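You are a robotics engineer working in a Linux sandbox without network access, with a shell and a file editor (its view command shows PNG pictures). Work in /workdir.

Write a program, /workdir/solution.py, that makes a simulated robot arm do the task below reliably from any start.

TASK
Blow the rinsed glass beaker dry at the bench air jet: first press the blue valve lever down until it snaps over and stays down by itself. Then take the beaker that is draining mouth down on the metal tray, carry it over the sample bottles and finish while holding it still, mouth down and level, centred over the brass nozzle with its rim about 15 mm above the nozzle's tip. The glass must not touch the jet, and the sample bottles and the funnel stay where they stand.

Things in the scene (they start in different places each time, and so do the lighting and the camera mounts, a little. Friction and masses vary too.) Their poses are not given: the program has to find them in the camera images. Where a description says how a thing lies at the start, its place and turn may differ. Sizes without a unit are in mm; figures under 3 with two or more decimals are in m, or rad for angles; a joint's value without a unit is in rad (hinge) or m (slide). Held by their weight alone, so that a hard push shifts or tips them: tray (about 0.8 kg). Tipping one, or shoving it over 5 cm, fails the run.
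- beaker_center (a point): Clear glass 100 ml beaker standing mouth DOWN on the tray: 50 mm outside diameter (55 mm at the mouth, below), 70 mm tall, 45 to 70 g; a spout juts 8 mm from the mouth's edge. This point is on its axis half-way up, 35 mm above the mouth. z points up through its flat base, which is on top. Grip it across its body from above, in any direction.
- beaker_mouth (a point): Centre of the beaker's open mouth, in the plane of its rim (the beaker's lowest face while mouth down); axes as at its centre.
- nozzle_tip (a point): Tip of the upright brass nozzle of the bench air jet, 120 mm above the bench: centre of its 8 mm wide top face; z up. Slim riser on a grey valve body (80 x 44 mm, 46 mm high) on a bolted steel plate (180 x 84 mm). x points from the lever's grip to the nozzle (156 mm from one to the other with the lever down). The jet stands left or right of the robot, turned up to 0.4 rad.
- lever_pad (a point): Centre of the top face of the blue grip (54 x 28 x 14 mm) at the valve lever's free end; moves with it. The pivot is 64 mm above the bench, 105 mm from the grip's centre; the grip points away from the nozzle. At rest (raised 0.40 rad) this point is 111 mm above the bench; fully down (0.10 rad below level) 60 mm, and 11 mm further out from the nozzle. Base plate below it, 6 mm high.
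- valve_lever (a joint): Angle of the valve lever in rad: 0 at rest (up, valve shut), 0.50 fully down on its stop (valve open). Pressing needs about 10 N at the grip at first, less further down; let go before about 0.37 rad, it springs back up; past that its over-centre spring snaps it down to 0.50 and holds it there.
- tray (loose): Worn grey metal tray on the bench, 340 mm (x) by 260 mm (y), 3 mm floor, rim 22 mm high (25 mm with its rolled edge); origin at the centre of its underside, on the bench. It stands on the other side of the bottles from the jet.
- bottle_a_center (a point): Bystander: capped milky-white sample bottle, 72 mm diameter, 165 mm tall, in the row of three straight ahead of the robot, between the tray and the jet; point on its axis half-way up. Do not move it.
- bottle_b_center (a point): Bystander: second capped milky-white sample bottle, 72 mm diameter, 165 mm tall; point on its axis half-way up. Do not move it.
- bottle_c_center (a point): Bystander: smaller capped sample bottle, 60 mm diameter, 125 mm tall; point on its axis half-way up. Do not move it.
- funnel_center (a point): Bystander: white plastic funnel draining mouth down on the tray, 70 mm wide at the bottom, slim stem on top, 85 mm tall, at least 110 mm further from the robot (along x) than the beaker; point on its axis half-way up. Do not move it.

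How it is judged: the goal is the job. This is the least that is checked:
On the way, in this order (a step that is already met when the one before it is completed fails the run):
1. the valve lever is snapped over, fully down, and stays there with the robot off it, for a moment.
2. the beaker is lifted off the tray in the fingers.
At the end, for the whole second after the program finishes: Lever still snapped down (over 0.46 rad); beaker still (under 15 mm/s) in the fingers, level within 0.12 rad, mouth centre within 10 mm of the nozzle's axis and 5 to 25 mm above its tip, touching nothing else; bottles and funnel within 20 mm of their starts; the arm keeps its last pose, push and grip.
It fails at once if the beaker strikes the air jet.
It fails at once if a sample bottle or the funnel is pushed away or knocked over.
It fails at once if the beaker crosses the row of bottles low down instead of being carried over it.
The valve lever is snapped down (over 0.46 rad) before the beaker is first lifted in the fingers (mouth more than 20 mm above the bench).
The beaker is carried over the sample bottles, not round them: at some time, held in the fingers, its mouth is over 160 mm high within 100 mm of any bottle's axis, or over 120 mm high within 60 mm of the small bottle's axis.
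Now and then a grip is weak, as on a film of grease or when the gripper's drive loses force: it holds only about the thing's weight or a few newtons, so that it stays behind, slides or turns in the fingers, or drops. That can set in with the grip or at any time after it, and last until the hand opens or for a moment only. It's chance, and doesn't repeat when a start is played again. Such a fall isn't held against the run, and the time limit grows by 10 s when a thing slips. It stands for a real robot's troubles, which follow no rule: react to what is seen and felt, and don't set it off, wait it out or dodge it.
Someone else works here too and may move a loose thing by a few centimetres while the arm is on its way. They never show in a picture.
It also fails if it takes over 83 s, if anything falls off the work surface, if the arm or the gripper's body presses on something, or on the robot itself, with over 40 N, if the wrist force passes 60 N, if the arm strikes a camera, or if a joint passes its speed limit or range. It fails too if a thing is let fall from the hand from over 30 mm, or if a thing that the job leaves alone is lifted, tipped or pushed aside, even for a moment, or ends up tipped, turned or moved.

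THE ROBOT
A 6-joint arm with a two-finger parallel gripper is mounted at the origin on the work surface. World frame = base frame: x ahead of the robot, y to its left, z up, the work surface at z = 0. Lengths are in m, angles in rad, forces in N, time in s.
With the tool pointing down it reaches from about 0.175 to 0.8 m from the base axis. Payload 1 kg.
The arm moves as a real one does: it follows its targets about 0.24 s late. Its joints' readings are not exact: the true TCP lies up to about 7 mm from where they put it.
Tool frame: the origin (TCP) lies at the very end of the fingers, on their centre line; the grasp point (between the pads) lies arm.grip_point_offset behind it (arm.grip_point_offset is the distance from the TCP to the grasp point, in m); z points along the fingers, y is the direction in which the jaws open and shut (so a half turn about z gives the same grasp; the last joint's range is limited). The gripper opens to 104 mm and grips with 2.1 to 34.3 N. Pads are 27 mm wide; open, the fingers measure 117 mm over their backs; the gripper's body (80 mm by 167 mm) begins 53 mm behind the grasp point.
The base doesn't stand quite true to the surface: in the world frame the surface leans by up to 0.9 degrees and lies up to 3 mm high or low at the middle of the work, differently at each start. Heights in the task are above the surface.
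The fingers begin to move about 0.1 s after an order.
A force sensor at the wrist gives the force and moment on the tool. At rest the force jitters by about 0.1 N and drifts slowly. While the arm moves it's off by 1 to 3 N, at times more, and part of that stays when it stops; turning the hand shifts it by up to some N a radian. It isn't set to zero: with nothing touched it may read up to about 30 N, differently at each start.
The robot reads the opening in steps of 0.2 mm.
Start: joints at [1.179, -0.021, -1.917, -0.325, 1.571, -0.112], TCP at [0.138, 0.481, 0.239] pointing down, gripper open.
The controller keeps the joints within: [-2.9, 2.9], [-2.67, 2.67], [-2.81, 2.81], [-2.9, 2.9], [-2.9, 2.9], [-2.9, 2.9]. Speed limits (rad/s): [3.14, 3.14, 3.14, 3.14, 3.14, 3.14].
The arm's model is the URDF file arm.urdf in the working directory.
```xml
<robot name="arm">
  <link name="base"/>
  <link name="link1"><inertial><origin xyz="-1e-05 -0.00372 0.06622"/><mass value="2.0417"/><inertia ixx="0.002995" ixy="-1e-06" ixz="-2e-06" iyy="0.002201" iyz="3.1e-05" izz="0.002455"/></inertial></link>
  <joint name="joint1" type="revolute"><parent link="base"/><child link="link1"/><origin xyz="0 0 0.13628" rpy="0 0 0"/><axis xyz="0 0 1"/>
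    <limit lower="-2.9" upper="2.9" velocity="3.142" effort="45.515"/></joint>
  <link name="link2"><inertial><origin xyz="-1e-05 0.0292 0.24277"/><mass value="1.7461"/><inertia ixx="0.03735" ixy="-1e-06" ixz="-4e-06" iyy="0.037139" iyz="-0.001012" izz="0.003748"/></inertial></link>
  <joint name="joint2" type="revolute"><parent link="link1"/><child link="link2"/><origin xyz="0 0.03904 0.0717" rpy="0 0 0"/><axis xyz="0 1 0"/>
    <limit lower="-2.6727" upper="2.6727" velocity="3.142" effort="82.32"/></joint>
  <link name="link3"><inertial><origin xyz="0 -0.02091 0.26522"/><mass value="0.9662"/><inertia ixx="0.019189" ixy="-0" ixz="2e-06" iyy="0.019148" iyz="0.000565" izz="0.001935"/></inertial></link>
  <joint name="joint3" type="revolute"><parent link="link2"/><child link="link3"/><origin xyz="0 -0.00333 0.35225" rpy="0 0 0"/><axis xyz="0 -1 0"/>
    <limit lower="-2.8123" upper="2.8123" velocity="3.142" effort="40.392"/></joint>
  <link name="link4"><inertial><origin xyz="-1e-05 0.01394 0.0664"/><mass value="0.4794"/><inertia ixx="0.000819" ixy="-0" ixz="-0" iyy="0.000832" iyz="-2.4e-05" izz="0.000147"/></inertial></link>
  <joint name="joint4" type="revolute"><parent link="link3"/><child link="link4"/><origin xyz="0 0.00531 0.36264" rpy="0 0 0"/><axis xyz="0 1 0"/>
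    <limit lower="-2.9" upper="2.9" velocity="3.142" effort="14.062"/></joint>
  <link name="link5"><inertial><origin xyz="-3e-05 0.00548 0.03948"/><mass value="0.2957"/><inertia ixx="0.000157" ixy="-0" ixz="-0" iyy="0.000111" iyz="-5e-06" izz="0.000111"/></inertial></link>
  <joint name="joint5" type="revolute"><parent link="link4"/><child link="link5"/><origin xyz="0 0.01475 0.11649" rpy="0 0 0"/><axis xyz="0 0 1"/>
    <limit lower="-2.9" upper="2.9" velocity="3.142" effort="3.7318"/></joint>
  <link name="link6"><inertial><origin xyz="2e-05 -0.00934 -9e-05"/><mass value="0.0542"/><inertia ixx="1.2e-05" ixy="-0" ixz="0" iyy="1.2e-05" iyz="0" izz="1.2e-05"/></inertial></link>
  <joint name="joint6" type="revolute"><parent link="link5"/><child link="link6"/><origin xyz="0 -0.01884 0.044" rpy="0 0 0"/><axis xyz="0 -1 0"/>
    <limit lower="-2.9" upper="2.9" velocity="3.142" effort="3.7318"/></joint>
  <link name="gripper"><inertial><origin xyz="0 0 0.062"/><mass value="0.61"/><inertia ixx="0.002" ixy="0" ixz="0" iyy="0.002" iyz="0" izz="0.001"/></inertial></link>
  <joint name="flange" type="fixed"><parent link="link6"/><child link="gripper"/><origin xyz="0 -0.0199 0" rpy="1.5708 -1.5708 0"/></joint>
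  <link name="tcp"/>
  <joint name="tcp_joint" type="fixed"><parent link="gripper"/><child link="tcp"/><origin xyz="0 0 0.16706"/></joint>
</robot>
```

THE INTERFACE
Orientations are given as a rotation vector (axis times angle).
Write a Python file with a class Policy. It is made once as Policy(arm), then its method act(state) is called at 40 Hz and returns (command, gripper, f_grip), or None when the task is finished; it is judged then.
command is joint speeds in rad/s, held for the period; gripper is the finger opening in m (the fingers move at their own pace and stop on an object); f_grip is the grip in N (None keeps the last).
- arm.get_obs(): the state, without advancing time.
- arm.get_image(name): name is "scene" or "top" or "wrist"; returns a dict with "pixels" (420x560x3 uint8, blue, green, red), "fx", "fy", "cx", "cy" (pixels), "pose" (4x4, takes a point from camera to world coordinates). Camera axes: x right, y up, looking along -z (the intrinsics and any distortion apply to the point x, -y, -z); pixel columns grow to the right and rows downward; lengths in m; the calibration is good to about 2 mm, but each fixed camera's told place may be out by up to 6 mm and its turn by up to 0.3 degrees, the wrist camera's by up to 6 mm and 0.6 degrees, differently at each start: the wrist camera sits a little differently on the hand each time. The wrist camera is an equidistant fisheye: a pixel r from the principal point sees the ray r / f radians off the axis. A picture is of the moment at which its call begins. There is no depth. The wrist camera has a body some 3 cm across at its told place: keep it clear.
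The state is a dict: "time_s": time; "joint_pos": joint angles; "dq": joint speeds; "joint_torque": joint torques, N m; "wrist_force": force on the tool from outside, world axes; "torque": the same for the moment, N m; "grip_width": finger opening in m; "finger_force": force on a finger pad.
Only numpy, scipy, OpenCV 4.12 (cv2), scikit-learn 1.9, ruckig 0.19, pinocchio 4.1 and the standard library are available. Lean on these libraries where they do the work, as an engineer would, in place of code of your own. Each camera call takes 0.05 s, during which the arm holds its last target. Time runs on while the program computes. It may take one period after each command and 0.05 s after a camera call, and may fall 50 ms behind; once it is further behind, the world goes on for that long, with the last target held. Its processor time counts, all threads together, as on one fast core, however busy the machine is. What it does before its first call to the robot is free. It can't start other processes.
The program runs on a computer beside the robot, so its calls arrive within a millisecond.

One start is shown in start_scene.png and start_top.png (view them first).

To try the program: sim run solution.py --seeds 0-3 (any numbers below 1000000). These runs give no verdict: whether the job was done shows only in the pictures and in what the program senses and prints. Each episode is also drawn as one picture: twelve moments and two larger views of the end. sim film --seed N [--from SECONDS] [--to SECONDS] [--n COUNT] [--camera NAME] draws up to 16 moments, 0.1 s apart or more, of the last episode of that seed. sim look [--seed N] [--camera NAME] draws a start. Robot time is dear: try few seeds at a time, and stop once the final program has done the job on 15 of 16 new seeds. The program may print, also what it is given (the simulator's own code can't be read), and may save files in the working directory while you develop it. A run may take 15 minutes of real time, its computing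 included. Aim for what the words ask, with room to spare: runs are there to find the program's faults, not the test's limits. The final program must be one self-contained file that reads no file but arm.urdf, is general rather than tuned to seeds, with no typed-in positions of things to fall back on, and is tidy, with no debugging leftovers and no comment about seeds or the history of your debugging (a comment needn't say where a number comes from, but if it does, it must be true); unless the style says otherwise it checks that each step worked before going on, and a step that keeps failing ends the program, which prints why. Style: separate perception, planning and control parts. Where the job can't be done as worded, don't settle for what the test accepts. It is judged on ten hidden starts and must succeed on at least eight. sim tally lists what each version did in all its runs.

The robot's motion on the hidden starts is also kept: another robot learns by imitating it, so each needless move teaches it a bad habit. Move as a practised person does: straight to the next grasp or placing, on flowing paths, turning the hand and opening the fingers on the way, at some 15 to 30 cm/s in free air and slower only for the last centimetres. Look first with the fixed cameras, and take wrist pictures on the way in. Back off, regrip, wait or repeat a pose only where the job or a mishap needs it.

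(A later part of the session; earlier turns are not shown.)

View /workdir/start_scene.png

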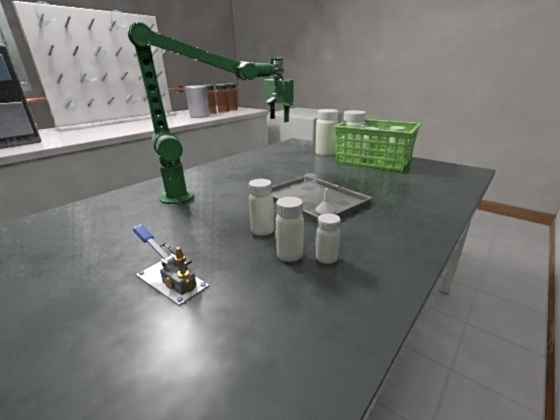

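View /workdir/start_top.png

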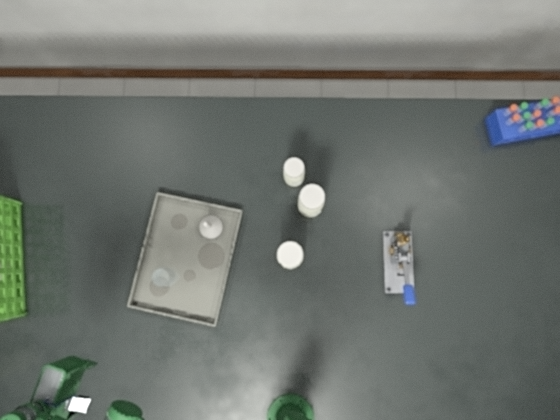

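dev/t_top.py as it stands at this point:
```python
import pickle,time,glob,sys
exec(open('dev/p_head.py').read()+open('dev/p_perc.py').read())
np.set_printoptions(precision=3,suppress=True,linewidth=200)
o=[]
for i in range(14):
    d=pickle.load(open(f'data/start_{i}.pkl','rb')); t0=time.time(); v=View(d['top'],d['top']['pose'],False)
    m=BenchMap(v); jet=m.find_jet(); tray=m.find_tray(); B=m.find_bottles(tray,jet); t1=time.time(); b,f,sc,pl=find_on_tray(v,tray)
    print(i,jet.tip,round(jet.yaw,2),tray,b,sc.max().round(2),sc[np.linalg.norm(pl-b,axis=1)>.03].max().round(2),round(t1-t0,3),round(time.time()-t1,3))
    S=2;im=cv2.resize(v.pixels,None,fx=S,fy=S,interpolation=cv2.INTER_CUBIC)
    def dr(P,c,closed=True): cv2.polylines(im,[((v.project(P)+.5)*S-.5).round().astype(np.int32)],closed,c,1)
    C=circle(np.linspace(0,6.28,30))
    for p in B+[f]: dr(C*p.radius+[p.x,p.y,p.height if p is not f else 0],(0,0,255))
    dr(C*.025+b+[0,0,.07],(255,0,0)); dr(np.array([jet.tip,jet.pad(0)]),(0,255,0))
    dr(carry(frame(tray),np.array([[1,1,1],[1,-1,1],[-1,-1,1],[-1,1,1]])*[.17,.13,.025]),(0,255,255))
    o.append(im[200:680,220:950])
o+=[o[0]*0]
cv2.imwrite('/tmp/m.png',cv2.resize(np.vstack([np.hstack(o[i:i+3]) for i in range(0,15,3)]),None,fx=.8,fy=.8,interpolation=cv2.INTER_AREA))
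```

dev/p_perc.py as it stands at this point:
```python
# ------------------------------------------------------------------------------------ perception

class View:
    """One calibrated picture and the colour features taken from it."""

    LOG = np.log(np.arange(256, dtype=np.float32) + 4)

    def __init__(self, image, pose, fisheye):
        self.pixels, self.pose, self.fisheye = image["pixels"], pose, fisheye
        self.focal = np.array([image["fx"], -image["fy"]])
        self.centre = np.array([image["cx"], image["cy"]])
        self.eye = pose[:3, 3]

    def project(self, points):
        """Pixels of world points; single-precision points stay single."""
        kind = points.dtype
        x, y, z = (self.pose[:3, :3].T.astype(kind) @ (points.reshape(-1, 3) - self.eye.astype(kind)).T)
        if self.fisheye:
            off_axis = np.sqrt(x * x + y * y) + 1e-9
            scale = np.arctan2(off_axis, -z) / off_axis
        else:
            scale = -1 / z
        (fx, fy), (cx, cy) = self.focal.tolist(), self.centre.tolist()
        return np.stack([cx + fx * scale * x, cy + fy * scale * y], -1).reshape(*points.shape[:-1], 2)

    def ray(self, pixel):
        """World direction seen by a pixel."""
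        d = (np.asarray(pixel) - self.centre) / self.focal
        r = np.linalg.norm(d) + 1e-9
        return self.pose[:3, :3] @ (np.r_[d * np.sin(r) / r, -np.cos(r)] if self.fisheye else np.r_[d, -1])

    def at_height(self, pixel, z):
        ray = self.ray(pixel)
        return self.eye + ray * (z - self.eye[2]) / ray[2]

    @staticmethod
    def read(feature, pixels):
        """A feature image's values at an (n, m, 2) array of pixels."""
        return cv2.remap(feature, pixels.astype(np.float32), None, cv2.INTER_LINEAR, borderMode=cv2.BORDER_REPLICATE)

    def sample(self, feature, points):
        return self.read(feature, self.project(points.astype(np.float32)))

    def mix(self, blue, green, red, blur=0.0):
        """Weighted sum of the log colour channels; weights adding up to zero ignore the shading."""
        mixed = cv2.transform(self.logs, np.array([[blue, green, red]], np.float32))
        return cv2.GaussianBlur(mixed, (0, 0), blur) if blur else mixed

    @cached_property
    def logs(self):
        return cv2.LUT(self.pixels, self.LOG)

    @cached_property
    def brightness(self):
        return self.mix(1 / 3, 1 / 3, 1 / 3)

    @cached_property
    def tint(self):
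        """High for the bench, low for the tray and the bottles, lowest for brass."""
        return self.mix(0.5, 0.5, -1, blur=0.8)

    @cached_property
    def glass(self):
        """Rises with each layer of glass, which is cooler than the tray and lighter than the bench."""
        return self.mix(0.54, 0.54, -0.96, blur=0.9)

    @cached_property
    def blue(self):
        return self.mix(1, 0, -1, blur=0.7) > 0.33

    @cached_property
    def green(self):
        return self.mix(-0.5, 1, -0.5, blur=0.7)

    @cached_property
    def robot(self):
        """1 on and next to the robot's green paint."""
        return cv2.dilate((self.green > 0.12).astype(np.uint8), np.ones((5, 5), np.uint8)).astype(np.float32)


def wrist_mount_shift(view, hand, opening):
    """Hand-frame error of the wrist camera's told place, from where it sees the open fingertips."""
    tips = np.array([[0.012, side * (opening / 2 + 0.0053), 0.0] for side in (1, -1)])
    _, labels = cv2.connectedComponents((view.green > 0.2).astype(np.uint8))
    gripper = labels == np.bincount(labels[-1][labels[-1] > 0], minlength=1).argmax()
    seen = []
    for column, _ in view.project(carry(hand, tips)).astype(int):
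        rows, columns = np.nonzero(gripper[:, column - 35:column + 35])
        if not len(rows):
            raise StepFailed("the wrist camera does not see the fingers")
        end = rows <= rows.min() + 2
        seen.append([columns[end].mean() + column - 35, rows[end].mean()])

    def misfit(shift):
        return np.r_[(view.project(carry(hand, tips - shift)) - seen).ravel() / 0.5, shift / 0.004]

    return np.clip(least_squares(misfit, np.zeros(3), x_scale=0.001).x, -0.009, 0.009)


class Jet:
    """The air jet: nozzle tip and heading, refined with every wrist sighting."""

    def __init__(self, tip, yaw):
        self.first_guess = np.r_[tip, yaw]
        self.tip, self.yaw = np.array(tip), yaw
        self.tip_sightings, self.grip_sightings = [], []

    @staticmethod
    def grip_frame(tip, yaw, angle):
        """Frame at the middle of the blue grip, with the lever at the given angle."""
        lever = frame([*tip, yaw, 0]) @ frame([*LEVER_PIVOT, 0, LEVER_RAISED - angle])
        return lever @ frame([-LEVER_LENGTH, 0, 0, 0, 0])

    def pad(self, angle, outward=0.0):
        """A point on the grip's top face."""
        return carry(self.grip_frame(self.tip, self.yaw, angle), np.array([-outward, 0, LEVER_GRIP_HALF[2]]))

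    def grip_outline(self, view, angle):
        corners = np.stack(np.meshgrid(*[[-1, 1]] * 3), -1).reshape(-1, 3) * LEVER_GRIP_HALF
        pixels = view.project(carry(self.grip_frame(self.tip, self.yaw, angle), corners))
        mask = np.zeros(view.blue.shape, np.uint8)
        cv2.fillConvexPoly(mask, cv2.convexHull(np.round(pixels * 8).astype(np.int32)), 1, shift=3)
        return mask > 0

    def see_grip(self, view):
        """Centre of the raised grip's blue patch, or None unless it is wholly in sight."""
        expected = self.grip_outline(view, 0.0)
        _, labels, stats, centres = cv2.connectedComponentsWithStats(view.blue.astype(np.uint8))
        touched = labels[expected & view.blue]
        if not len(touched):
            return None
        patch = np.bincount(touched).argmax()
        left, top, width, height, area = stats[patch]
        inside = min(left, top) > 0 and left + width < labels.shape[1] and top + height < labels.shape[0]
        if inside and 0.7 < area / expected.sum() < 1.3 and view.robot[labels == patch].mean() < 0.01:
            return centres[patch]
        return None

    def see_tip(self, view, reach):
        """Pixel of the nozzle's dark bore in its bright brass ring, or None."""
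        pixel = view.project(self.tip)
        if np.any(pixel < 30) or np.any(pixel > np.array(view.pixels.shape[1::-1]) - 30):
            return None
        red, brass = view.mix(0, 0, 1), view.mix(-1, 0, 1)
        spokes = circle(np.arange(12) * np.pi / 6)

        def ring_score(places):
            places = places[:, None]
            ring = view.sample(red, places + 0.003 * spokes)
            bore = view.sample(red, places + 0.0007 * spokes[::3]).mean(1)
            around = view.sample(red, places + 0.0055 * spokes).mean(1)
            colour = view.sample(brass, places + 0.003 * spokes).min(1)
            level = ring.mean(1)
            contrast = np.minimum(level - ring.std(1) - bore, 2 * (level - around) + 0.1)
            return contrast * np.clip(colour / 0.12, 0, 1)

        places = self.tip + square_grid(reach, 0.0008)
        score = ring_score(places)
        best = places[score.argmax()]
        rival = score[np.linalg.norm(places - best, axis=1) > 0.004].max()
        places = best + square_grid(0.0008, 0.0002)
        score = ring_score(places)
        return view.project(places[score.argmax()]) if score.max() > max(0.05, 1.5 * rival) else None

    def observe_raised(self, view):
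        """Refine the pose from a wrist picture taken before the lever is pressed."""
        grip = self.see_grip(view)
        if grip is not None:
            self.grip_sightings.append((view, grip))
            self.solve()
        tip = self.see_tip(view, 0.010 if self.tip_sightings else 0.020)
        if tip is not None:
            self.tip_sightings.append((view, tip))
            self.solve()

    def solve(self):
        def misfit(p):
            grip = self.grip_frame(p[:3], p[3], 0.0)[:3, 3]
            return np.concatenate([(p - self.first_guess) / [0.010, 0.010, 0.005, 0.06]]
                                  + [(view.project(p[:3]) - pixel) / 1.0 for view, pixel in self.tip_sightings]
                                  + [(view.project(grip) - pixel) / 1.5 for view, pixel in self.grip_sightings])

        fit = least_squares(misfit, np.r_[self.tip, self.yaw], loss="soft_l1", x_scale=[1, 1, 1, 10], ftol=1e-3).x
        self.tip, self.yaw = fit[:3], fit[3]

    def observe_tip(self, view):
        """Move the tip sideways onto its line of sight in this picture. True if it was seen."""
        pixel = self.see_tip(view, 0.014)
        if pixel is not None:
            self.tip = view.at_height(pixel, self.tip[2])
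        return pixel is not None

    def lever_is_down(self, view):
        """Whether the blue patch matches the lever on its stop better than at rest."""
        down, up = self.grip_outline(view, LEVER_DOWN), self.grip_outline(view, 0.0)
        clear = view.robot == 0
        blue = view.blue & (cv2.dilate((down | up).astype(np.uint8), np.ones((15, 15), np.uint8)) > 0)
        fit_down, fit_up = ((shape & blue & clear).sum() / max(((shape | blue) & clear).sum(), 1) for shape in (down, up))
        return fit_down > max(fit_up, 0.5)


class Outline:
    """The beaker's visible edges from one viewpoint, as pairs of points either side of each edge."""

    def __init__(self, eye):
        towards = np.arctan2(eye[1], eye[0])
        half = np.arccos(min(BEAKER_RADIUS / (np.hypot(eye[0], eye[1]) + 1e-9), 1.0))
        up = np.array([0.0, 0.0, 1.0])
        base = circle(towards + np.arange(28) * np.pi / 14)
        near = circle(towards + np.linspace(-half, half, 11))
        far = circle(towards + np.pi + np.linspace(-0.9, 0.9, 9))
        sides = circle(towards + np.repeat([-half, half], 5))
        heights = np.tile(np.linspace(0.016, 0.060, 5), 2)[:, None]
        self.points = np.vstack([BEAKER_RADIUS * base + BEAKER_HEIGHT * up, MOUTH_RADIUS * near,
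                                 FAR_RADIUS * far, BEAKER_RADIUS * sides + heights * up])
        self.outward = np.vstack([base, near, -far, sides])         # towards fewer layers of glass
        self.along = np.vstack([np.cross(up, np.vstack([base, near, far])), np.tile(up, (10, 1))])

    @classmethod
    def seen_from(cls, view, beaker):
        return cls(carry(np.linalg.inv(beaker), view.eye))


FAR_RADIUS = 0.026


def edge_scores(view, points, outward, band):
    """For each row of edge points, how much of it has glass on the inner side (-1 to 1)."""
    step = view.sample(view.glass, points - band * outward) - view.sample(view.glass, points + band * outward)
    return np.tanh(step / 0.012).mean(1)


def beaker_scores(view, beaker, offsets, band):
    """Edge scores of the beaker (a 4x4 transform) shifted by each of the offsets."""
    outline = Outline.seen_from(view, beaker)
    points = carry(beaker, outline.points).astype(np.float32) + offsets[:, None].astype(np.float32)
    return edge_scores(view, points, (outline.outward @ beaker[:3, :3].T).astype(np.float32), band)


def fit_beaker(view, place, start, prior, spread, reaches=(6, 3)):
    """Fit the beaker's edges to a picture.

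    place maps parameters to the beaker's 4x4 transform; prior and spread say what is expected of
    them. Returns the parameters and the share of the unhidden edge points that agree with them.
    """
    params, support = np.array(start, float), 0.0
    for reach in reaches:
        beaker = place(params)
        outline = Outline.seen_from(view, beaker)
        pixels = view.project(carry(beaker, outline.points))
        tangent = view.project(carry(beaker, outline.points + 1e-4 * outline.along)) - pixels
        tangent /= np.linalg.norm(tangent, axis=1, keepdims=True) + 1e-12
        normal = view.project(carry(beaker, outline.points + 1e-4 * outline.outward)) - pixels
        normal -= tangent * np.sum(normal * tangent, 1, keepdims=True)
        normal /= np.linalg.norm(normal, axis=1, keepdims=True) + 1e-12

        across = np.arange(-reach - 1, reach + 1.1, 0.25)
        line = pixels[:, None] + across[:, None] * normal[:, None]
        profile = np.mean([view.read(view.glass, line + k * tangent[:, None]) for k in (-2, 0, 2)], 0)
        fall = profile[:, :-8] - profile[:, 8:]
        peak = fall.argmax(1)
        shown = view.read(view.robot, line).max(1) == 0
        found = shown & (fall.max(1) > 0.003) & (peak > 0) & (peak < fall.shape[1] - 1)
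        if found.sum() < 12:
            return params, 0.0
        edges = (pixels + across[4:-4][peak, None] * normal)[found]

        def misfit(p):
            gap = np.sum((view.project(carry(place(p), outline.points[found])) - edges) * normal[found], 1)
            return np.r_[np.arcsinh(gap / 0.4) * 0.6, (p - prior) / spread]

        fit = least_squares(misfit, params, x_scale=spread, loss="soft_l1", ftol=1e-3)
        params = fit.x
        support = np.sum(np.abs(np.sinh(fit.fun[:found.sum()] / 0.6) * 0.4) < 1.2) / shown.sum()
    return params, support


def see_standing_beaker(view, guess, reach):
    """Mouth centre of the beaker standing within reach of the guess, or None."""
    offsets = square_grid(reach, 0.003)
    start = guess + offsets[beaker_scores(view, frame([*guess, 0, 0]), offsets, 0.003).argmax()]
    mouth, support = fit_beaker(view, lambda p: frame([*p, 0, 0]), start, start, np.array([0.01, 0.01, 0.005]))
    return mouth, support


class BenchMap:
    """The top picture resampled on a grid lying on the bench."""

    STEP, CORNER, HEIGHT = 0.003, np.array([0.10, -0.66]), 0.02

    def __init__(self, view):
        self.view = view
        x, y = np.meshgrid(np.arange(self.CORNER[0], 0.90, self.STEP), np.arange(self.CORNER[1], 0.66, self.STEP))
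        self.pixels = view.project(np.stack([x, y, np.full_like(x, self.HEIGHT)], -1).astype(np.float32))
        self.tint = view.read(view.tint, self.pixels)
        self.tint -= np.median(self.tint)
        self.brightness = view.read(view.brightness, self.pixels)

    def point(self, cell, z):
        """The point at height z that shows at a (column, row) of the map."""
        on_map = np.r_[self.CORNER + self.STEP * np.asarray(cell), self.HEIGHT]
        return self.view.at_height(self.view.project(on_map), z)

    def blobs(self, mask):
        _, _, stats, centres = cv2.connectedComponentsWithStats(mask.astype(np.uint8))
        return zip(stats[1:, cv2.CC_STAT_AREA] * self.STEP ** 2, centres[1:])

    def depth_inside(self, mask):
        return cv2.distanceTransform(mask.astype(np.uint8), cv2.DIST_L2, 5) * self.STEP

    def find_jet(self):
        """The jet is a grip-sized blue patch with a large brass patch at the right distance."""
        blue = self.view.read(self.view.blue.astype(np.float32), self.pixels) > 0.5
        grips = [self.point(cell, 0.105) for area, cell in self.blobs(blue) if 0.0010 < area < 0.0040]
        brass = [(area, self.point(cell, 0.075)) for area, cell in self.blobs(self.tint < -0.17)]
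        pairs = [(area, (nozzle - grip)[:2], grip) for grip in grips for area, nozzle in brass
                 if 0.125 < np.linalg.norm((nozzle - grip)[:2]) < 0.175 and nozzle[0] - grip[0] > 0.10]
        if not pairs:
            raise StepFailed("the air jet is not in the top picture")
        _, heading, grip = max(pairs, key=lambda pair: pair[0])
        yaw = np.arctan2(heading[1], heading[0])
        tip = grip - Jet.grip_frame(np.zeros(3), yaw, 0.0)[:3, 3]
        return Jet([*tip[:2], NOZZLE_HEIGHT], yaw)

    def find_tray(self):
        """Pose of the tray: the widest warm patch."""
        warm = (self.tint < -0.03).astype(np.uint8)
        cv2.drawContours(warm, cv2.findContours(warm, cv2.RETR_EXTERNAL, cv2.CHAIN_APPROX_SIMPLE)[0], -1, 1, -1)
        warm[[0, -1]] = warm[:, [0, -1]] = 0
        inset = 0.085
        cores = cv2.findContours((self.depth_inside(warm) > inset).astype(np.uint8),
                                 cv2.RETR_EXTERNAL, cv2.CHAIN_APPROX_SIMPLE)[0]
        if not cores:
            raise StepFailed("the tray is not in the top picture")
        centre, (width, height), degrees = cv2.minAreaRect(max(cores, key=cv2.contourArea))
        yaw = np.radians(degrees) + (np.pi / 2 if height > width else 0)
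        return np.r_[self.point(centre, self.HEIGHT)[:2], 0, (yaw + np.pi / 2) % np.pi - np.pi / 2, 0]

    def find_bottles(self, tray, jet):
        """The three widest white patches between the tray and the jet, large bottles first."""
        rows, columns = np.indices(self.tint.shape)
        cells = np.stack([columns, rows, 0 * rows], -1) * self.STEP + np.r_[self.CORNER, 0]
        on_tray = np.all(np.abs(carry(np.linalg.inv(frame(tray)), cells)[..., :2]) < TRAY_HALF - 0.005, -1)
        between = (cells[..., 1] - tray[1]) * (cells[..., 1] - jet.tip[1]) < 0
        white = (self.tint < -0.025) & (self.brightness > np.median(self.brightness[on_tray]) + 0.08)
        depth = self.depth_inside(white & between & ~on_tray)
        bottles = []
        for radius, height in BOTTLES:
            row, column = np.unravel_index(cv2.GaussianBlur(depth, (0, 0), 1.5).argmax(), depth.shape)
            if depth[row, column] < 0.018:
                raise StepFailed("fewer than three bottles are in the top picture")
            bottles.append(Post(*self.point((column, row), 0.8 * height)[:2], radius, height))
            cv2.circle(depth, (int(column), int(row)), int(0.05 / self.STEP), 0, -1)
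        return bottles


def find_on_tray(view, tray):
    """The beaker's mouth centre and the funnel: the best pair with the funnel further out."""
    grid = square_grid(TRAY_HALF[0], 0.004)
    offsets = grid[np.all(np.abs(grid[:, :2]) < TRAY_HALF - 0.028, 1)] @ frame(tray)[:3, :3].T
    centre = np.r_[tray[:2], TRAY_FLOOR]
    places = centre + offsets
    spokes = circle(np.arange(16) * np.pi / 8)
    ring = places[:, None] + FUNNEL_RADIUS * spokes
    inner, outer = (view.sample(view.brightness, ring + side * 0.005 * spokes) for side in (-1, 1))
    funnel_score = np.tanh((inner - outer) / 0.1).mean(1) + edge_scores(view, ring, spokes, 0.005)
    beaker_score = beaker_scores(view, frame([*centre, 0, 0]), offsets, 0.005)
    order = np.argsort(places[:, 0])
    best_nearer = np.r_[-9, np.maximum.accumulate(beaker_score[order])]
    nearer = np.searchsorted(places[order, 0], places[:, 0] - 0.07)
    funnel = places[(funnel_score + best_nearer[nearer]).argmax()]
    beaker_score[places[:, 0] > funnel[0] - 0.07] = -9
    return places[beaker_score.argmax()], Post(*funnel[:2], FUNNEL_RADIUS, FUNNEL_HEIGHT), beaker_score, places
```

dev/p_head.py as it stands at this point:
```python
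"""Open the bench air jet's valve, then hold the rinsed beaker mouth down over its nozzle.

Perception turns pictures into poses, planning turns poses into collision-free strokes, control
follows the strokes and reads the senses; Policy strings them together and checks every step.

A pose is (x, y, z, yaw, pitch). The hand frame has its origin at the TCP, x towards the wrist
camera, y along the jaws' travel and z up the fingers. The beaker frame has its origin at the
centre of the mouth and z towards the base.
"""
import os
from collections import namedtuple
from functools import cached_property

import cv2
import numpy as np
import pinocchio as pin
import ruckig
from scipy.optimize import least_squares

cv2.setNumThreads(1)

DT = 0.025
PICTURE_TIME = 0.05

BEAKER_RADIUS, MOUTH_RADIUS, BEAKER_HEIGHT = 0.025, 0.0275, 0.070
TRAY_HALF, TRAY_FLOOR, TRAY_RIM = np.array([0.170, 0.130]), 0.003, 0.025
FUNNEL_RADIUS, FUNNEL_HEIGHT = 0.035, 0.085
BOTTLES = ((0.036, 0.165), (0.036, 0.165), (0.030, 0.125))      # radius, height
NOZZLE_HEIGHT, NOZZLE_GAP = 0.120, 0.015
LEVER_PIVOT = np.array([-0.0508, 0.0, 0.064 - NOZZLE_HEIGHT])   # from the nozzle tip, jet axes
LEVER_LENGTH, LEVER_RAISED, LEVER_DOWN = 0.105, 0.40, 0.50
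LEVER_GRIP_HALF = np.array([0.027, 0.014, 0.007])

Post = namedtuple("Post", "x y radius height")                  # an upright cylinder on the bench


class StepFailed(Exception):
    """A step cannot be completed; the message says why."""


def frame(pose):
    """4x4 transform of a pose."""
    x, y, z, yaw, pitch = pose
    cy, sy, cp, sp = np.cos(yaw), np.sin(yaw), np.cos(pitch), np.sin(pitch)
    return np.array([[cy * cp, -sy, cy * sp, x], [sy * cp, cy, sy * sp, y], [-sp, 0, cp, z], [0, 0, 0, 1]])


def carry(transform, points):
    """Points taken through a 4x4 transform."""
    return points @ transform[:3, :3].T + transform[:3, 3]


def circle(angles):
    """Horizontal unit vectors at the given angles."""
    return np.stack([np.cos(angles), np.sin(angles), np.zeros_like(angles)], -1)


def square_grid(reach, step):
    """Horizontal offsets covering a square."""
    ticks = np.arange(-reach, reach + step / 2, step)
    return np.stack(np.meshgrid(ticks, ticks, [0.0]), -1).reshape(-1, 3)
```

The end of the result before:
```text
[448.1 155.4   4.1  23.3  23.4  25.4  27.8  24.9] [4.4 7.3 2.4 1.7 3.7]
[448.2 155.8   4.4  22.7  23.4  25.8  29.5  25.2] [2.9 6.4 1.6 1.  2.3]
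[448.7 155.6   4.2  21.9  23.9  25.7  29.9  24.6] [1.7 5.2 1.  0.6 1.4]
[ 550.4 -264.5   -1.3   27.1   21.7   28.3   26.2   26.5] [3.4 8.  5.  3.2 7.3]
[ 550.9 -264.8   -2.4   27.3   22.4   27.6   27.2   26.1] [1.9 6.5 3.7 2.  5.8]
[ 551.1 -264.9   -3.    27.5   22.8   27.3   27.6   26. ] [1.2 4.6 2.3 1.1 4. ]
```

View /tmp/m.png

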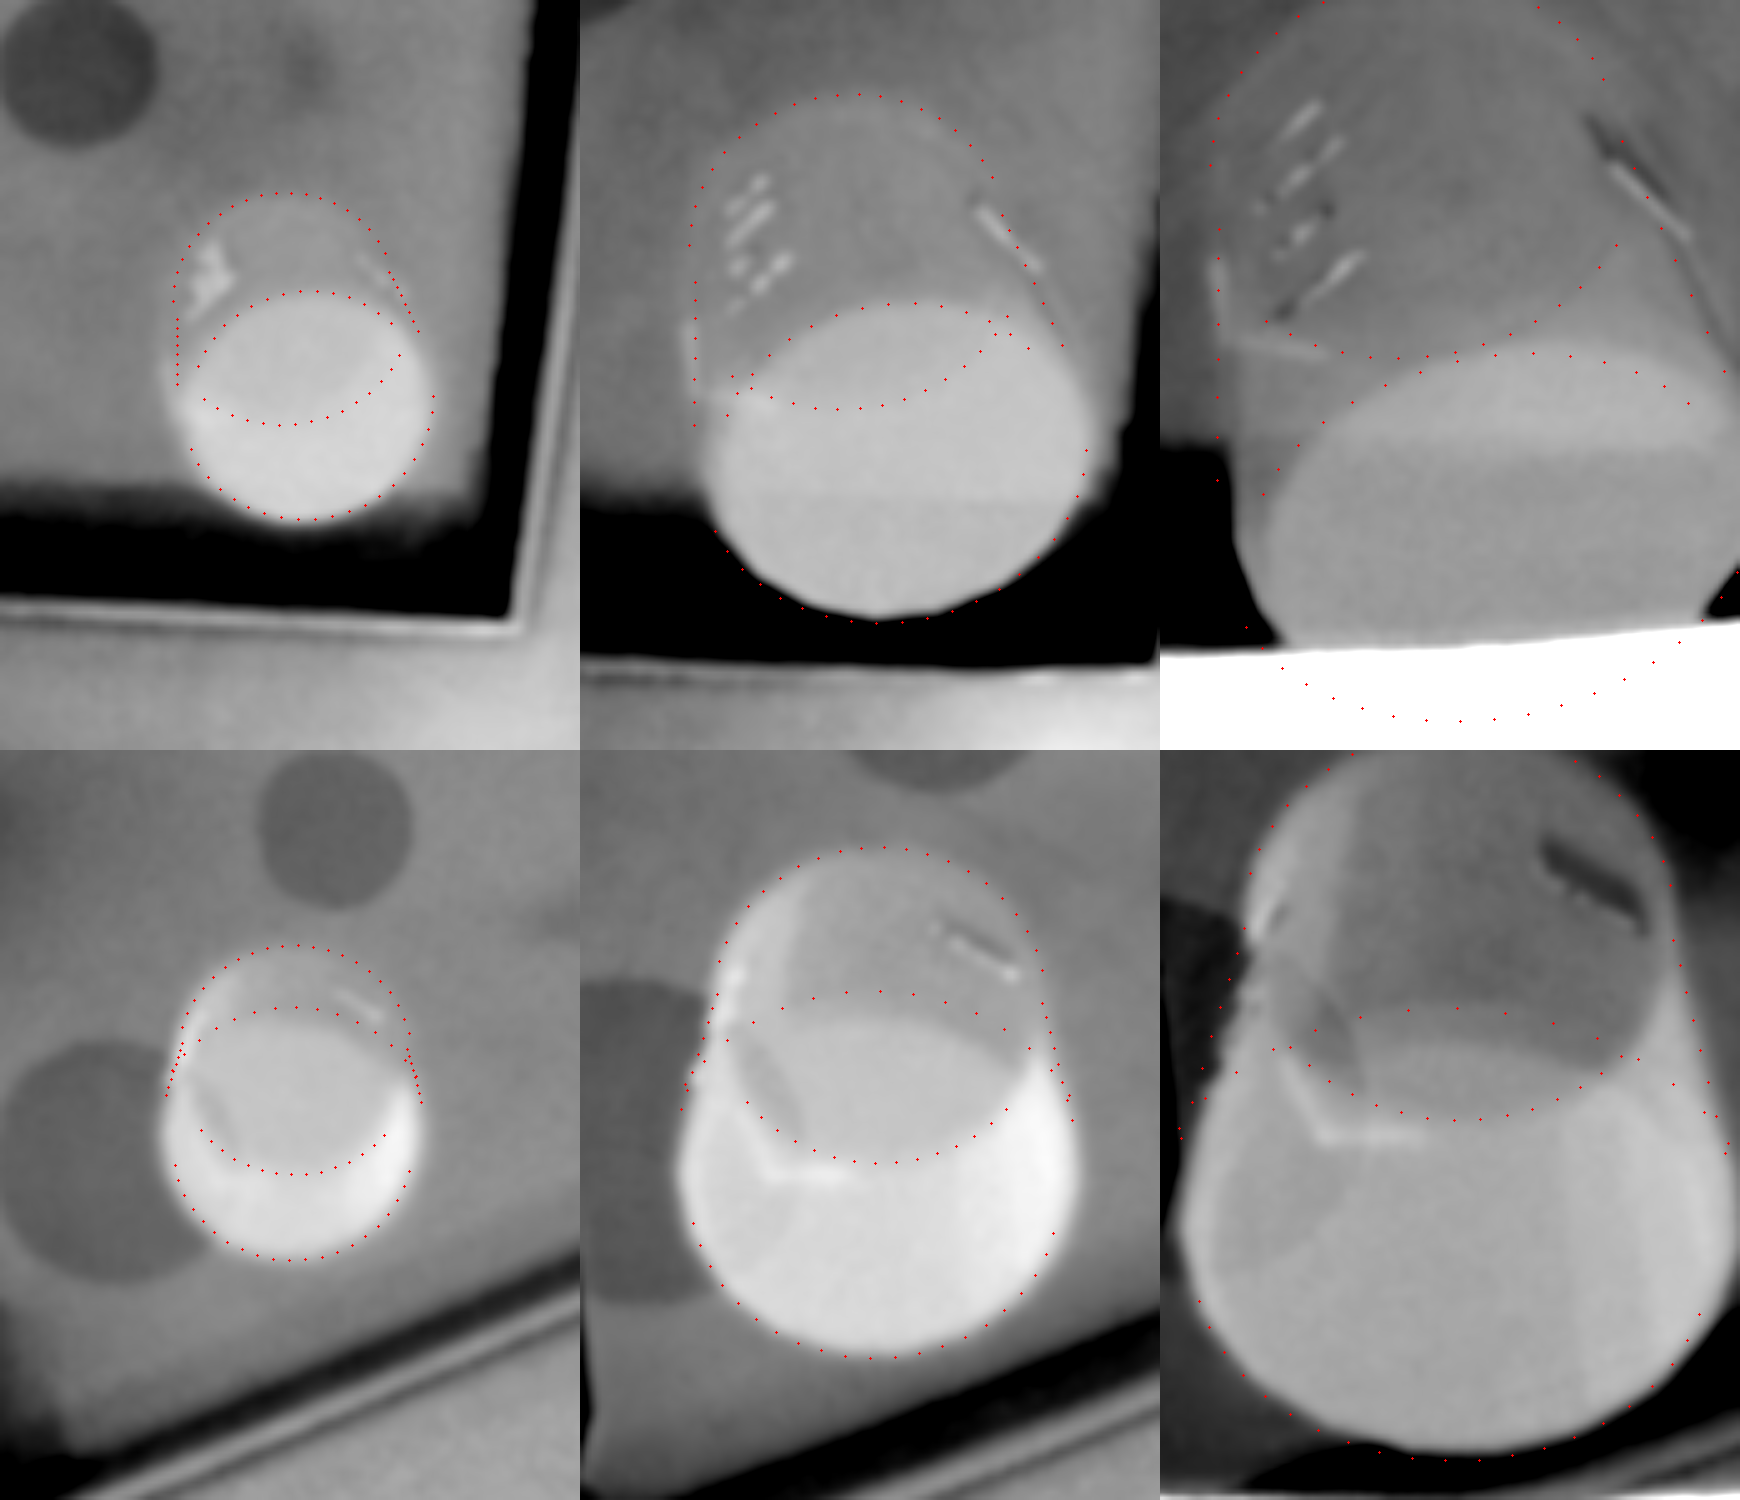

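```bash
cd /workdir; python - <<'E'
s=open('dev/p_perc.py').read()
a=s.index('class Outline:'); b=s.index('def edge_scores')
s=s[:a]+'''class Outline:
    """The beaker's visible edges from one viewpoint, in the beaker frame."""

    BASE, HEEL, RIM, WALL = 0.0227, 0.0665, 0.027, 0.025    # flat base's radius, heel's height, radii

    def __init__(self, view, beaker):
        eye = carry(np.linalg.inv(beaker), view.eye)
        towards = np.arctan2(eye[1], eye[0])
        half = np.arccos(min(self.WALL / (np.hypot(eye[0], eye[1]) + 1e-9), 1.0))
        up = np.array([0.0, 0.0, 1.0])
        base = circle(towards + np.linspace(-1.1, 1.1, 11))
        heel = circle(towards + np.pi + np.linspace(-1.6, 1.6, 17))
        near = circle(towards + np.linspace(-half, half, 13))
        far = circle(towards + np.pi + np.linspace(-0.9, 0.9, 9))
        sides = circle(towards + np.repeat([-half, half], 5))
        heights = np.tile(np.linspace(0.016, 0.060, 5), 2)[:, None]
        self.points = np.vstack([self.BASE * base + BEAKER_HEIGHT * up, self.WALL * heel + self.HEEL * up,
                                 self.RIM * near, self.RIM * far, self.WALL * sides + heights * up])
        self.outward = np.vstack([base, heel, near, -far, sides])       # towards fewer layers of glass
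        self.along = np.vstack([np.cross(up, np.vstack([base, heel, near, far])), np.tile(up, (len(sides), 1))])


'''+s[b:]
s=s.replace('Outline.seen_from(','Outline(').replace("FUNNEL_HEIGHT), beaker_score, places","FUNNEL_HEIGHT)")
s=s.replace("    return mouth, support\n","    return mouth if support > 0.45 else None\n")
open('dev/p_perc.py','w').write(s)
E
cat > dev/p_plan.py <<'E'
# -------------------------------------------------------------------------------------- planning

TRAVEL_SPEED, RISE_SPEED = 0.27, 0.20
CLEARANCE = 0.025
GRIP_DEPTH = 0.032                  # of the beaker's mouth below the TCP
GRIP_OPENING, GRIP_FORCE = 0.086, 20.0


class Stroke:
    """A jerk-limited change of pose, from rest to rest."""

    def __init__(self, change, speed, start=0.0, duration=0.0):
        self.change, self.start = np.array(change, float), start
        length = max(np.linalg.norm(self.change[:3]), 0.25 * np.abs(self.change[3:]).max(), 1e-4)
        limits = ruckig.InputParameter(1)
        limits.target_position, limits.max_velocity = [length], [speed]
        limits.max_acceleration, limits.max_jerk = [0.8], [4.0]
        profile = ruckig.Trajectory(1)
        ruckig.Ruckig(1).calculate(limits, profile)
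        self.duration = max(duration, profile.duration)
        self.progress = np.array([profile.at_time(t)[0][0] for t in np.linspace(0, profile.duration, 120)]) / length

    @property
    def end(self):
        return self.start + self.duration

    def at(self, t):
        done = np.interp((t - self.start) / self.duration, np.linspace(0, 1, len(self.progress)), self.progress)
        return np.multiply.outer(done, self.change)


class Path:
    """The hand's course as a sum of strokes; overlapping strokes blend into one flowing move."""

    def __init__(self, pose):
        self.origin, self.strokes, self.clock = np.array(pose, float), [], 0.0

    def at(self, t):
        return self.origin + sum(stroke.at(t) for stroke in self.strokes)

    @property
    def pose(self):
        return self.at(self.clock)

    @property
    def goal(self):
        return self.origin + sum(stroke.change for stroke in self.strokes)

    @property
    def to_go(self):
        return self.goal - self.pose

    def add(self, *strokes):
        """Append strokes whose start times count from now."""
        for stroke in strokes:
            stroke.start += self.clock
            self.strokes.append(stroke)

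    def advance(self, dt):
        self.clock += dt
        self.origin = self.origin + sum(stroke.change for stroke in self.strokes if stroke.end <= self.clock)
        self.strokes = [stroke for stroke in self.strokes if stroke.end > self.clock]

    def stop(self):
        self.origin, self.strokes = self.pose, []


def upward(height):
    return np.array([0, 0, height, 0, 0])


def hand_boxes(opening, holding=False):
    """The hand as boxes reaching up from a floor: centre x, half x, half y, floor (hand frame)."""
    boxes = [(0, 0.014, opening / 2 + 0.012, 0), (0, 0.020, opening / 2 + 0.040, 0.045),
             (0, 0.040, 0.084, 0.064), (0.070, 0.040, 0.040, 0.120)]
    return np.array(boxes + [(0, 0.033, 0.033, -GRIP_DEPTH)] * holding)


def clearance(poses, boxes, posts):
    """Least distance from the downward-pointing hand to any post, for each pose."""
    poses, posts = np.atleast_2d(poses)[:, None, None], np.array(posts)[None, None]
    boxes = boxes[None, :, None]
    dx, dy = posts[..., 0] - poses[..., 0], posts[..., 1] - poses[..., 1]
    cos, sin = np.cos(poses[..., 3]), np.sin(poses[..., 3])
    ahead = np.maximum(np.abs(cos * dx + sin * dy - boxes[..., 0]) - boxes[..., 1], 0)
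    aside = np.maximum(np.abs(cos * dy - sin * dx) - boxes[..., 2], 0)
    return np.maximum(np.hypot(ahead, aside) - posts[..., 2], poses[..., 2] + boxes[..., 3] - posts[..., 3]).min((1, 2))


def choose_yaw(place, preferred, boxes, posts):
    """The heading nearest the preferred one that leaves the hand room at this place."""
    turns = np.linspace(-1.6, 1.6, 65)
    poses = np.array([[*place, preferred + turn, 0] for turn in turns])
    room = np.minimum(clearance(poses, boxes, posts), CLEARANCE + 0.005)
    best = (room - 0.004 * np.abs(turns)).argmax()
    if room[best] < 0.004:
        raise StepFailed("there is no room for the hand")
    return preferred + turns[best]


def plan_transit(start, goal, boxes, posts, rise_first=0.0, least_height=0.0):
    """Strokes that rise, cross and come down onto the goal, overlapping as far as is safe."""
    needed = min(CLEARANCE, *clearance([start, goal], boxes, posts)) - 0.002
    across = Stroke((goal - start) * [1, 1, 0, 1, 1], TRAVEL_SPEED)

    def course(*strokes):
        times = np.linspace(0, max(stroke.end for stroke in strokes), 60)
        return start + sum(stroke.at(times) for stroke in strokes)

    def is_clear(poses):
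        return clearance(poses, boxes, posts).min() >= needed

    level = max(start[2] + rise_first, goal[2] + 0.04, least_height)
    while not is_clear(course(across) + upward(level - start[2])):
        level += 0.01
    rise = Stroke(upward(level - start[2]), RISE_SPEED)
    for across.start in np.linspace(0, rise.duration, 12):
        poses = course(rise, across)
        strayed = np.linalg.norm(poses[:, :2] - start[:2], axis=1) > 0.004
        if is_clear(poses) and not np.any(strayed & (poses[:, 2] < start[2] + rise_first - 0.002)):
            break
    sink = Stroke(upward(goal[2] - level), RISE_SPEED)
    quickest = sink.duration
    for sink.start in np.linspace(max(rise.end - 0.3, across.end - 1.6), max(rise.end, across.end), 12):
        sink.duration = max(quickest, across.end + 0.35 - sink.start)
        poses = course(rise, across, sink)
        miss = np.linalg.norm(poses[:, :2] - goal[:2], axis=1)[poses[:, 2].argmax():]
        if is_clear(poses) and np.all(miss < 0.004 + 1.5 * (poses[poses[:, 2].argmax():, 2] - goal[2])):
            break
    return rise, across, sink


def row_of(bottles):
    """The row of bottles as a closed wall of tall posts, running on past both ends."""
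    x, y = np.array(sorted((bottle.x, bottle.y) for bottle in bottles)).T
    radius, height = BOTTLES[0]
    return [Post(at, np.interp(at, x, y), radius, height) for at in np.r_[x, np.arange(0.2, 0.9, 0.05)]]


def bend_over(bottles, start, goal, across):
    """Strokes that swing a crossing sideways if it would not pass over any bottle."""
    heading = (goal - start)[:2]
    offsets = np.array([(bottle.x, bottle.y) for bottle in bottles]) - start[:2]
    shares = np.clip(offsets @ heading / (heading @ heading), 0.15, 0.85)
    misses = offsets - shares[:, None] * heading
    nearest = np.linalg.norm(misses, axis=1).argmin()
    distance = np.linalg.norm(misses[nearest])
    if distance < 0.06:
        return ()
    swing = np.r_[misses[nearest] * (1 - 0.05 / distance), 0, 0, 0]
    out = across.duration * np.interp(shares[nearest], across.progress, np.linspace(0, 1, len(across.progress)))
    return (Stroke(swing, TRAVEL_SPEED, across.start, out),
            Stroke(-swing, TRAVEL_SPEED, across.start + out, across.duration - out))


# --------------------------------------------------------------------------------------- control

class Kinematics:
    """Forward and inverse kinematics of the hand frame."""

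    TOOL_TO_HAND = np.diag([1.0, -1.0, -1.0, 1.0])

    def __init__(self):
        self.model = pin.buildModelFromUrdf("arm.urdf")
        self.data, self.tcp = self.model.createData(), self.model.getFrameId("tcp")

    def hand(self, joints):
        pin.framesForwardKinematics(self.model, self.data, np.asarray(joints, float))
        return self.data.oMf[self.tcp].homogeneous @ self.TOOL_TO_HAND

    def pose(self, joints):
        hand = self.hand(joints)
        return np.r_[hand[:3, 3], np.arctan2(-hand[0, 1], hand[1, 1]), np.arctan2(-hand[2, 0], hand[2, 2])]

    def joints(self, pose, seed):
        target, joints = frame(pose), seed.copy()
        for _ in range(10):
            hand = self.hand(joints)
            error = np.r_[target[:3, 3] - hand[:3, 3], pin.log3(target[:3, :3] @ hand[:3, :3].T)]
            if np.abs(error).max() < 1e-6:
                break
            jacobian = pin.computeFrameJacobian(self.model, self.data, joints, self.tcp, pin.LOCAL_WORLD_ALIGNED)
            joints += np.linalg.solve(jacobian.T @ jacobian + 1e-4 * np.eye(6), jacobian.T @ error)
        return np.clip(joints, self.model.lowerPositionLimit + 0.03, self.model.upperPositionLimit - 0.03)


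class Servo:
    """Turns poses into joint speeds, and trims away the arm's standing error."""

    DELAY, LAG = 0.05, 0.094        # the arm follows like a delay and two equal first-order lags
    TOP_SPEED = 2.4

    def __init__(self, kinematics, state):
        self.kinematics = kinematics
        self.wanted = np.array(state["joint_pos"], float)
        self.target, self.trim = self.wanted.copy(), np.zeros(6)
        self.time = state["time_s"]
        self.sent = deque([(self.time, self.target.copy())], maxlen=12)
        self.lagging = np.array([self.target, self.target])

    def command(self, pose, state):
        self.follow(state)
        self.wanted = self.kinematics.joints(pose, self.wanted)
        speeds = (self.wanted + self.trim - self.target) / DT
        speeds /= max(1.0, np.abs(speeds).max() / self.TOP_SPEED)
        self.sent.append((self.time, self.target.copy()))
        self.target += speeds * DT
        self.sent.append((self.time + DT, self.target.copy()))
        return speeds

    def follow(self, state):
        times, targets = (np.array(column) for column in zip(*self.sent))
        steps = max(int(round((state["time_s"] - self.time) / 0.005)), 1)
        moments = np.linspace(self.time, state["time_s"], steps + 1)[1:] - self.DELAY
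        for target in np.array([np.interp(moments, times, joint) for joint in targets.T]).T:
            self.lagging += (np.array([target, self.lagging[0]]) - self.lagging) * 0.005 / self.LAG
        self.time = state["time_s"]
        self.trim += 0.02 * np.clip(self.lagging[1] - state["joint_pos"] - self.trim, -0.003, 0.003)


class Touch:
    """The upward push on the hand, counted from the last time it was known to be free."""

    def __init__(self):
        self.recent, self.zero = deque(maxlen=20), 0.0

    def update(self, state):
        self.recent.append(state["wrist_force"][2])

    def tare(self):
        self.zero = np.median(self.recent)

    @property
    def push(self):
        return min(list(self.recent)[-2:]) - self.zero


E
sed -i 's/from collections import namedtuple/from collections import deque, namedtuple/; /^import os$/d' dev/p_head.py
cat > dev/p_job.py <<'E'
# ------------------------------------------------------------------------------------------- job

class Policy:
    """Runs the job as a generator that yields once per control period."""

    def __init__(self, arm):
        self.arm, self.kinematics, self.touch = arm, Kinematics(), Touch()
        self.script = self.job()
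        self.state = self.path = self.servo = None
        self.opening, self.pace = 0.104, 1.0
        self.mount_shift, self.next_look, self.hurry = np.zeros(3), 0.0, 0

    def act(self, state):
        self.state = state
        self.touch.update(state)
        if self.servo is None:
            self.servo, self.path = Servo(self.kinematics, state), Path(self.pose)
        try:
            next(self.script)
        except StopIteration:
            return None
        except StepFailed as why:
            print(f"Stopped: {why}.")
            return None
        self.path.advance(DT * (1.5 if self.hurry else 1.0))
        self.hurry = max(self.hurry - 1, 0)
        return self.servo.command(self.path.pose, self.state), self.opening, GRIP_FORCE

    @property
    def now(self):
        return self.state["time_s"]

    @property
    def pose(self):
        return self.kinematics.pose(self.state["joint_pos"])

    @property
    def hand(self):
        return self.kinematics.hand(self.state["joint_pos"])

    def picture(self, camera):
        hand = self.hand
        image = self.arm.get_image(camera)
        self.state = self.arm.get_obs()
        pose = np.array(image["pose"])
        if camera == "wrist":
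            pose[:3, 3] += hand[:3, :3] @ self.mount_shift
        return View(image, pose, fisheye=camera == "wrist"), hand

    def glance(self, interval=0.3):
        """One period passes, or, when a wrist picture is due, it is taken and returned."""
        if self.now < self.next_look:
            yield
            return None, None
        # The arm's target stands still during a picture: gain half that time before and half after.
        self.hurry = 4
        yield
        yield
        self.next_look = self.now + interval - 2 * DT
        return self.picture("wrist")

    def steer(self, goal):
        """Bend the course so that it ends at the goal."""
        change = goal - self.path.goal
        if np.abs(change).max() > 0.0004:
            self.path.add(Stroke(change, 0.12, duration=0.4))

    def nearly_there(self):
        to_go = self.path.to_go
        return np.linalg.norm(to_go[:2]) < 0.005 and abs(to_go[2]) < 0.010

    def arrived(self, tolerance):
        return np.linalg.norm((self.path.goal - self.pose)[:3]) < tolerance

    def range_to(self, point):
        return np.linalg.norm(self.pose[:2] - point[:2])

    def posts(self):
        radius, height = BOTTLES[0]
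        return ([Post(bottle.x, bottle.y, radius, height) for bottle in self.bottles]
                + [self.funnel, Post(*self.jet.tip[:2], 0.015, NOZZLE_HEIGHT)])

    def job(self):
        self.survey()
        yield from self.open_valve()
        yield from self.grasp()
        yield from self.present()

    def survey(self):
        top, _ = self.picture("top")
        bench = BenchMap(top)
        self.jet, self.tray = bench.find_jet(), bench.find_tray()
        self.bottles = bench.find_bottles(self.tray, self.jet)
        wrist, hand = self.picture("wrist")
        self.mouth, self.funnel = find_on_tray(top, self.tray)
        self.mount_shift = wrist_mount_shift(wrist, hand, self.state["grip_width"])

    def open_valve(self):
        jet, boxes = self.jet, hand_boxes(0.0)
        self.opening = 0.0
        pressed = jet.pad(LEVER_DOWN)
        yaw = choose_yaw(pressed, np.arctan2(pressed[1], pressed[0]), boxes, self.posts())

        def above():
            return np.r_[jet.pad(0.0, 0.004)[:2], jet.pad(0.0)[2] + 0.022, yaw, 0]

        self.path.add(*plan_transit(self.path.goal, above(), boxes, self.posts()))
        while not self.nearly_there():
            if self.range_to(pressed) > 0.17:
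                yield
                continue
            view, _ = yield from self.glance()
            if view:
                jet.observe_raised(view)
                self.steer(above())
        self.touch.tare()
        self.path.add(Stroke(np.r_[jet.pad(0.45, 0.004), yaw, 0] - self.path.goal, 0.07))
        while not self.arrived(0.003):
            if self.touch.push > 25:
                break
            yield

    def grasp(self):
        boxes = hand_boxes(GRIP_OPENING)
        yaw = choose_yaw(self.mouth + [0, 0, GRIP_DEPTH], np.arctan2(self.mouth[1], self.mouth[0]), boxes, self.posts())

        def at(height):
            return np.r_[self.mouth + [0, 0, height], yaw, 0]

        self.path.add(*plan_transit(self.path.goal, at(BEAKER_HEIGHT + 0.025), boxes, self.posts(), rise_first=0.03))
        while self.pose[2] < 0.11:
            yield
        view, _ = yield from self.glance()
        print('down', self.jet.lever_is_down(view))
        while not self.nearly_there():
            if self.range_to(self.mouth) > 0.17:
                yield
                continue
            self.opening = GRIP_OPENING
            view, _ = yield from self.glance()
            if view:
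                seen = see_standing_beaker(view, self.mouth, 0.05)
                if seen is not None:
                    self.mouth = seen
                    self.steer(at(BEAKER_HEIGHT + 0.025))
        self.path.add(Stroke(at(GRIP_DEPTH) - self.path.goal, 0.08))
        while not self.arrived(0.003):
            view, _ = yield from self.glance()
            if view:
                seen = see_standing_beaker(view, self.mouth, 0.01)
                if seen is not None:
                    self.mouth = seen
                    self.steer(at(GRIP_DEPTH))
        self.opening = 0.0
        for _ in range(14):
            yield

    def present(self):
        boxes, jet = hand_boxes(0.05, True), self.jet
        start = self.path.goal
        yaw = start[3] + np.arctan2(jet.tip[1], jet.tip[0]) - np.arctan2(start[1], start[0])

        def at(gap):
            return np.r_[jet.tip + [0, 0, gap + GRIP_DEPTH], yaw, 0]

        strokes = plan_transit(start, at(0.04), boxes, row_of(self.bottles) + [self.funnel], rise_first=0.04, least_height=0.235)
        self.path.add(*strokes, *bend_over(self.bottles, start, at(0.04), strokes[1]))
        while not self.nearly_there():
            view, _ = yield from self.glance()
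            if view and self.range_to(jet.tip) < 0.08 and jet.observe_tip(view):
                self.steer(at(0.04))
        self.path.add(Stroke(at(NOZZLE_GAP) - self.path.goal, 0.05))
        while not self.arrived(0.001):
            view, _ = yield from self.glance()
            if view and jet.observe_tip(view):
                self.steer(at(NOZZLE_GAP))
        self.picture("wrist")
E
cat > dev/p_rec.py <<'E'


import pickle, time as _time
_Base = Policy
class Policy(_Base):
    def __init__(s, arm):
        super().__init__(arm); s._log=[]; s._im=[]
    def picture(s, cam):
        st=s.state; v,h=super().picture(cam)
        s._im.append(dict(cam=cam,t=st['time_s'],st=st,hand=h,pose=v.pose,img=dict(pixels=v.pixels,fx=v.focal[0],fy=-v.focal[1],cx=v.centre[0],cy=v.centre[1]),mouth=np.copy(getattr(s,'mouth',0)),held=np.copy(getattr(s,'held',0)),tip=np.copy(s.jet.tip) if hasattr(s,'jet') else 0,op=s.opening))
        return v,h
    def act(s, st):
        t0=_time.process_time()
        try: r=super().act(st)
        except Exception:
            import traceback; traceback.print_exc(); r=None
        s._log.append((st,s.path.pose,r,_time.process_time()-t0))
        if r is None or st['time_s']>80 or (DUMP_AT and abs(st['time_s']-DUMP_AT)<.02):
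            if r is None: s.picture('scene'); s.picture('top')
            n='%s_%04d'%(TAG,int(abs(s._log[0][0]['wrist_force']).sum()*100)%10000)
            pickle.dump(dict(log=s._log,im=s._im,extra=getattr(s,'extra',None)),open(f'/workdir/data/{n}.pkl','wb')); print('saved',n,'end',round(st['time_s'],2))
        return r
DUMP_AT=0
E
cat > dev/p_touch.py <<'E'


class Policy(Policy):
    def tap(s, xy, z0):
        s.opening=0.; g=np.r_[xy,z0+.012,s.path.goal[3],0]
        s.path.add(Stroke(g-s.path.goal,.1))
        while not s.arrived(.0015): yield
        for _ in range(20): yield
        s.touch.tare(); s.path.add(Stroke(upward(-.026),.012)); rec=[]
        while s.touch.push<4 and s.path.strokes:
            rec.append((s.pose[2],s.touch.recent[-1]-s.touch.zero)); yield
        z=[r[0] for r in rec if r[1]<.8][-1]
        s.path.stop(); s.path.add(Stroke(upward(.05),.1))
        while not s.arrived(.003): yield
        return z
    def job(s):
        s.survey(); yield from s.open_valve()
        s.path.add(Stroke(upward(.10),.2))
        while not s.arrived(.01): yield
        zt=yield from s.tap(s.jet.tip[:2],s.jet.tip[2]); print('tip vision',s.jet.tip[2],'touch',zt)
        g=s.grasp()
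        for _ in g:
            if s.opening==0 and s.pose[2]<.06: break
            yield
        s.opening=GRIP_OPENING; s.path.add(Stroke(upward(.065),.15))
        while not s.arrived(.003): yield
        zb=yield from s.tap(s.mouth[:2],s.mouth[2]+.07); print('mouth vision',s.mouth[2],'touch',zb-.07)
        s.extra=dict(zt=zt,zb=zb-.07)
        s.opening=GRIP_OPENING
        for _ in range(10): yield
        s.path.add(Stroke(np.r_[s.mouth[:2],zb-.07+GRIP_DEPTH,s.path.goal[3],0]-s.path.goal,.12))
        while not s.arrived(.002): yield
        s.opening=0.
        for _ in range(14): yield
        yield from s.present()
E
cat > dev/build.sh <<'E'
cd /workdir
cat dev/p_head.py dev/p_perc.py dev/p_plan.py dev/p_job.py > solution.py
(cat solution.py dev/p_rec.py; echo "TAG='r'") > dev/rec.py
(cat solution.py dev/p_touch.py dev/p_rec.py; echo "TAG='t'") > dev/touch.py
E
sh dev/build.sh; sim run dev/touch.py --seeds 2-3
```

```text
seed 2: ran (28.4 s, 0.05 s of it while the program computed)
  peaks (forces smoothed over 0.04 s; joint_speed as a share of its limit): {'wrist_N': 14.16, 'joint_speed': 0.27}
  printed:
    tip vision 0.11127504162159392 touch 0.11246796821868921
    down False
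    mouth vision -0.00012895023205968596 touch 0.0008923567807918309
    saved t_2273 end 26.9
seed 3: ran (29.62 s)
  peaks (forces smoothed over 0.04 s; joint_speed as a share of its limit): {'wrist_N': 13.48, 'joint_speed': 0.24}
  printed:
    tip vision 0.1114445854263747 touch 0.11354842934105602
    down False
    mouth vision -0.0045467489981894545 touch -0.0041161220506569784
    saved t_0634 end 28.12
seed 2 drawn, picture: /workdir/pics/film_18_2.png
seed 3 drawn, picture: /workdir/pics/film_18_3.png
2 run
```

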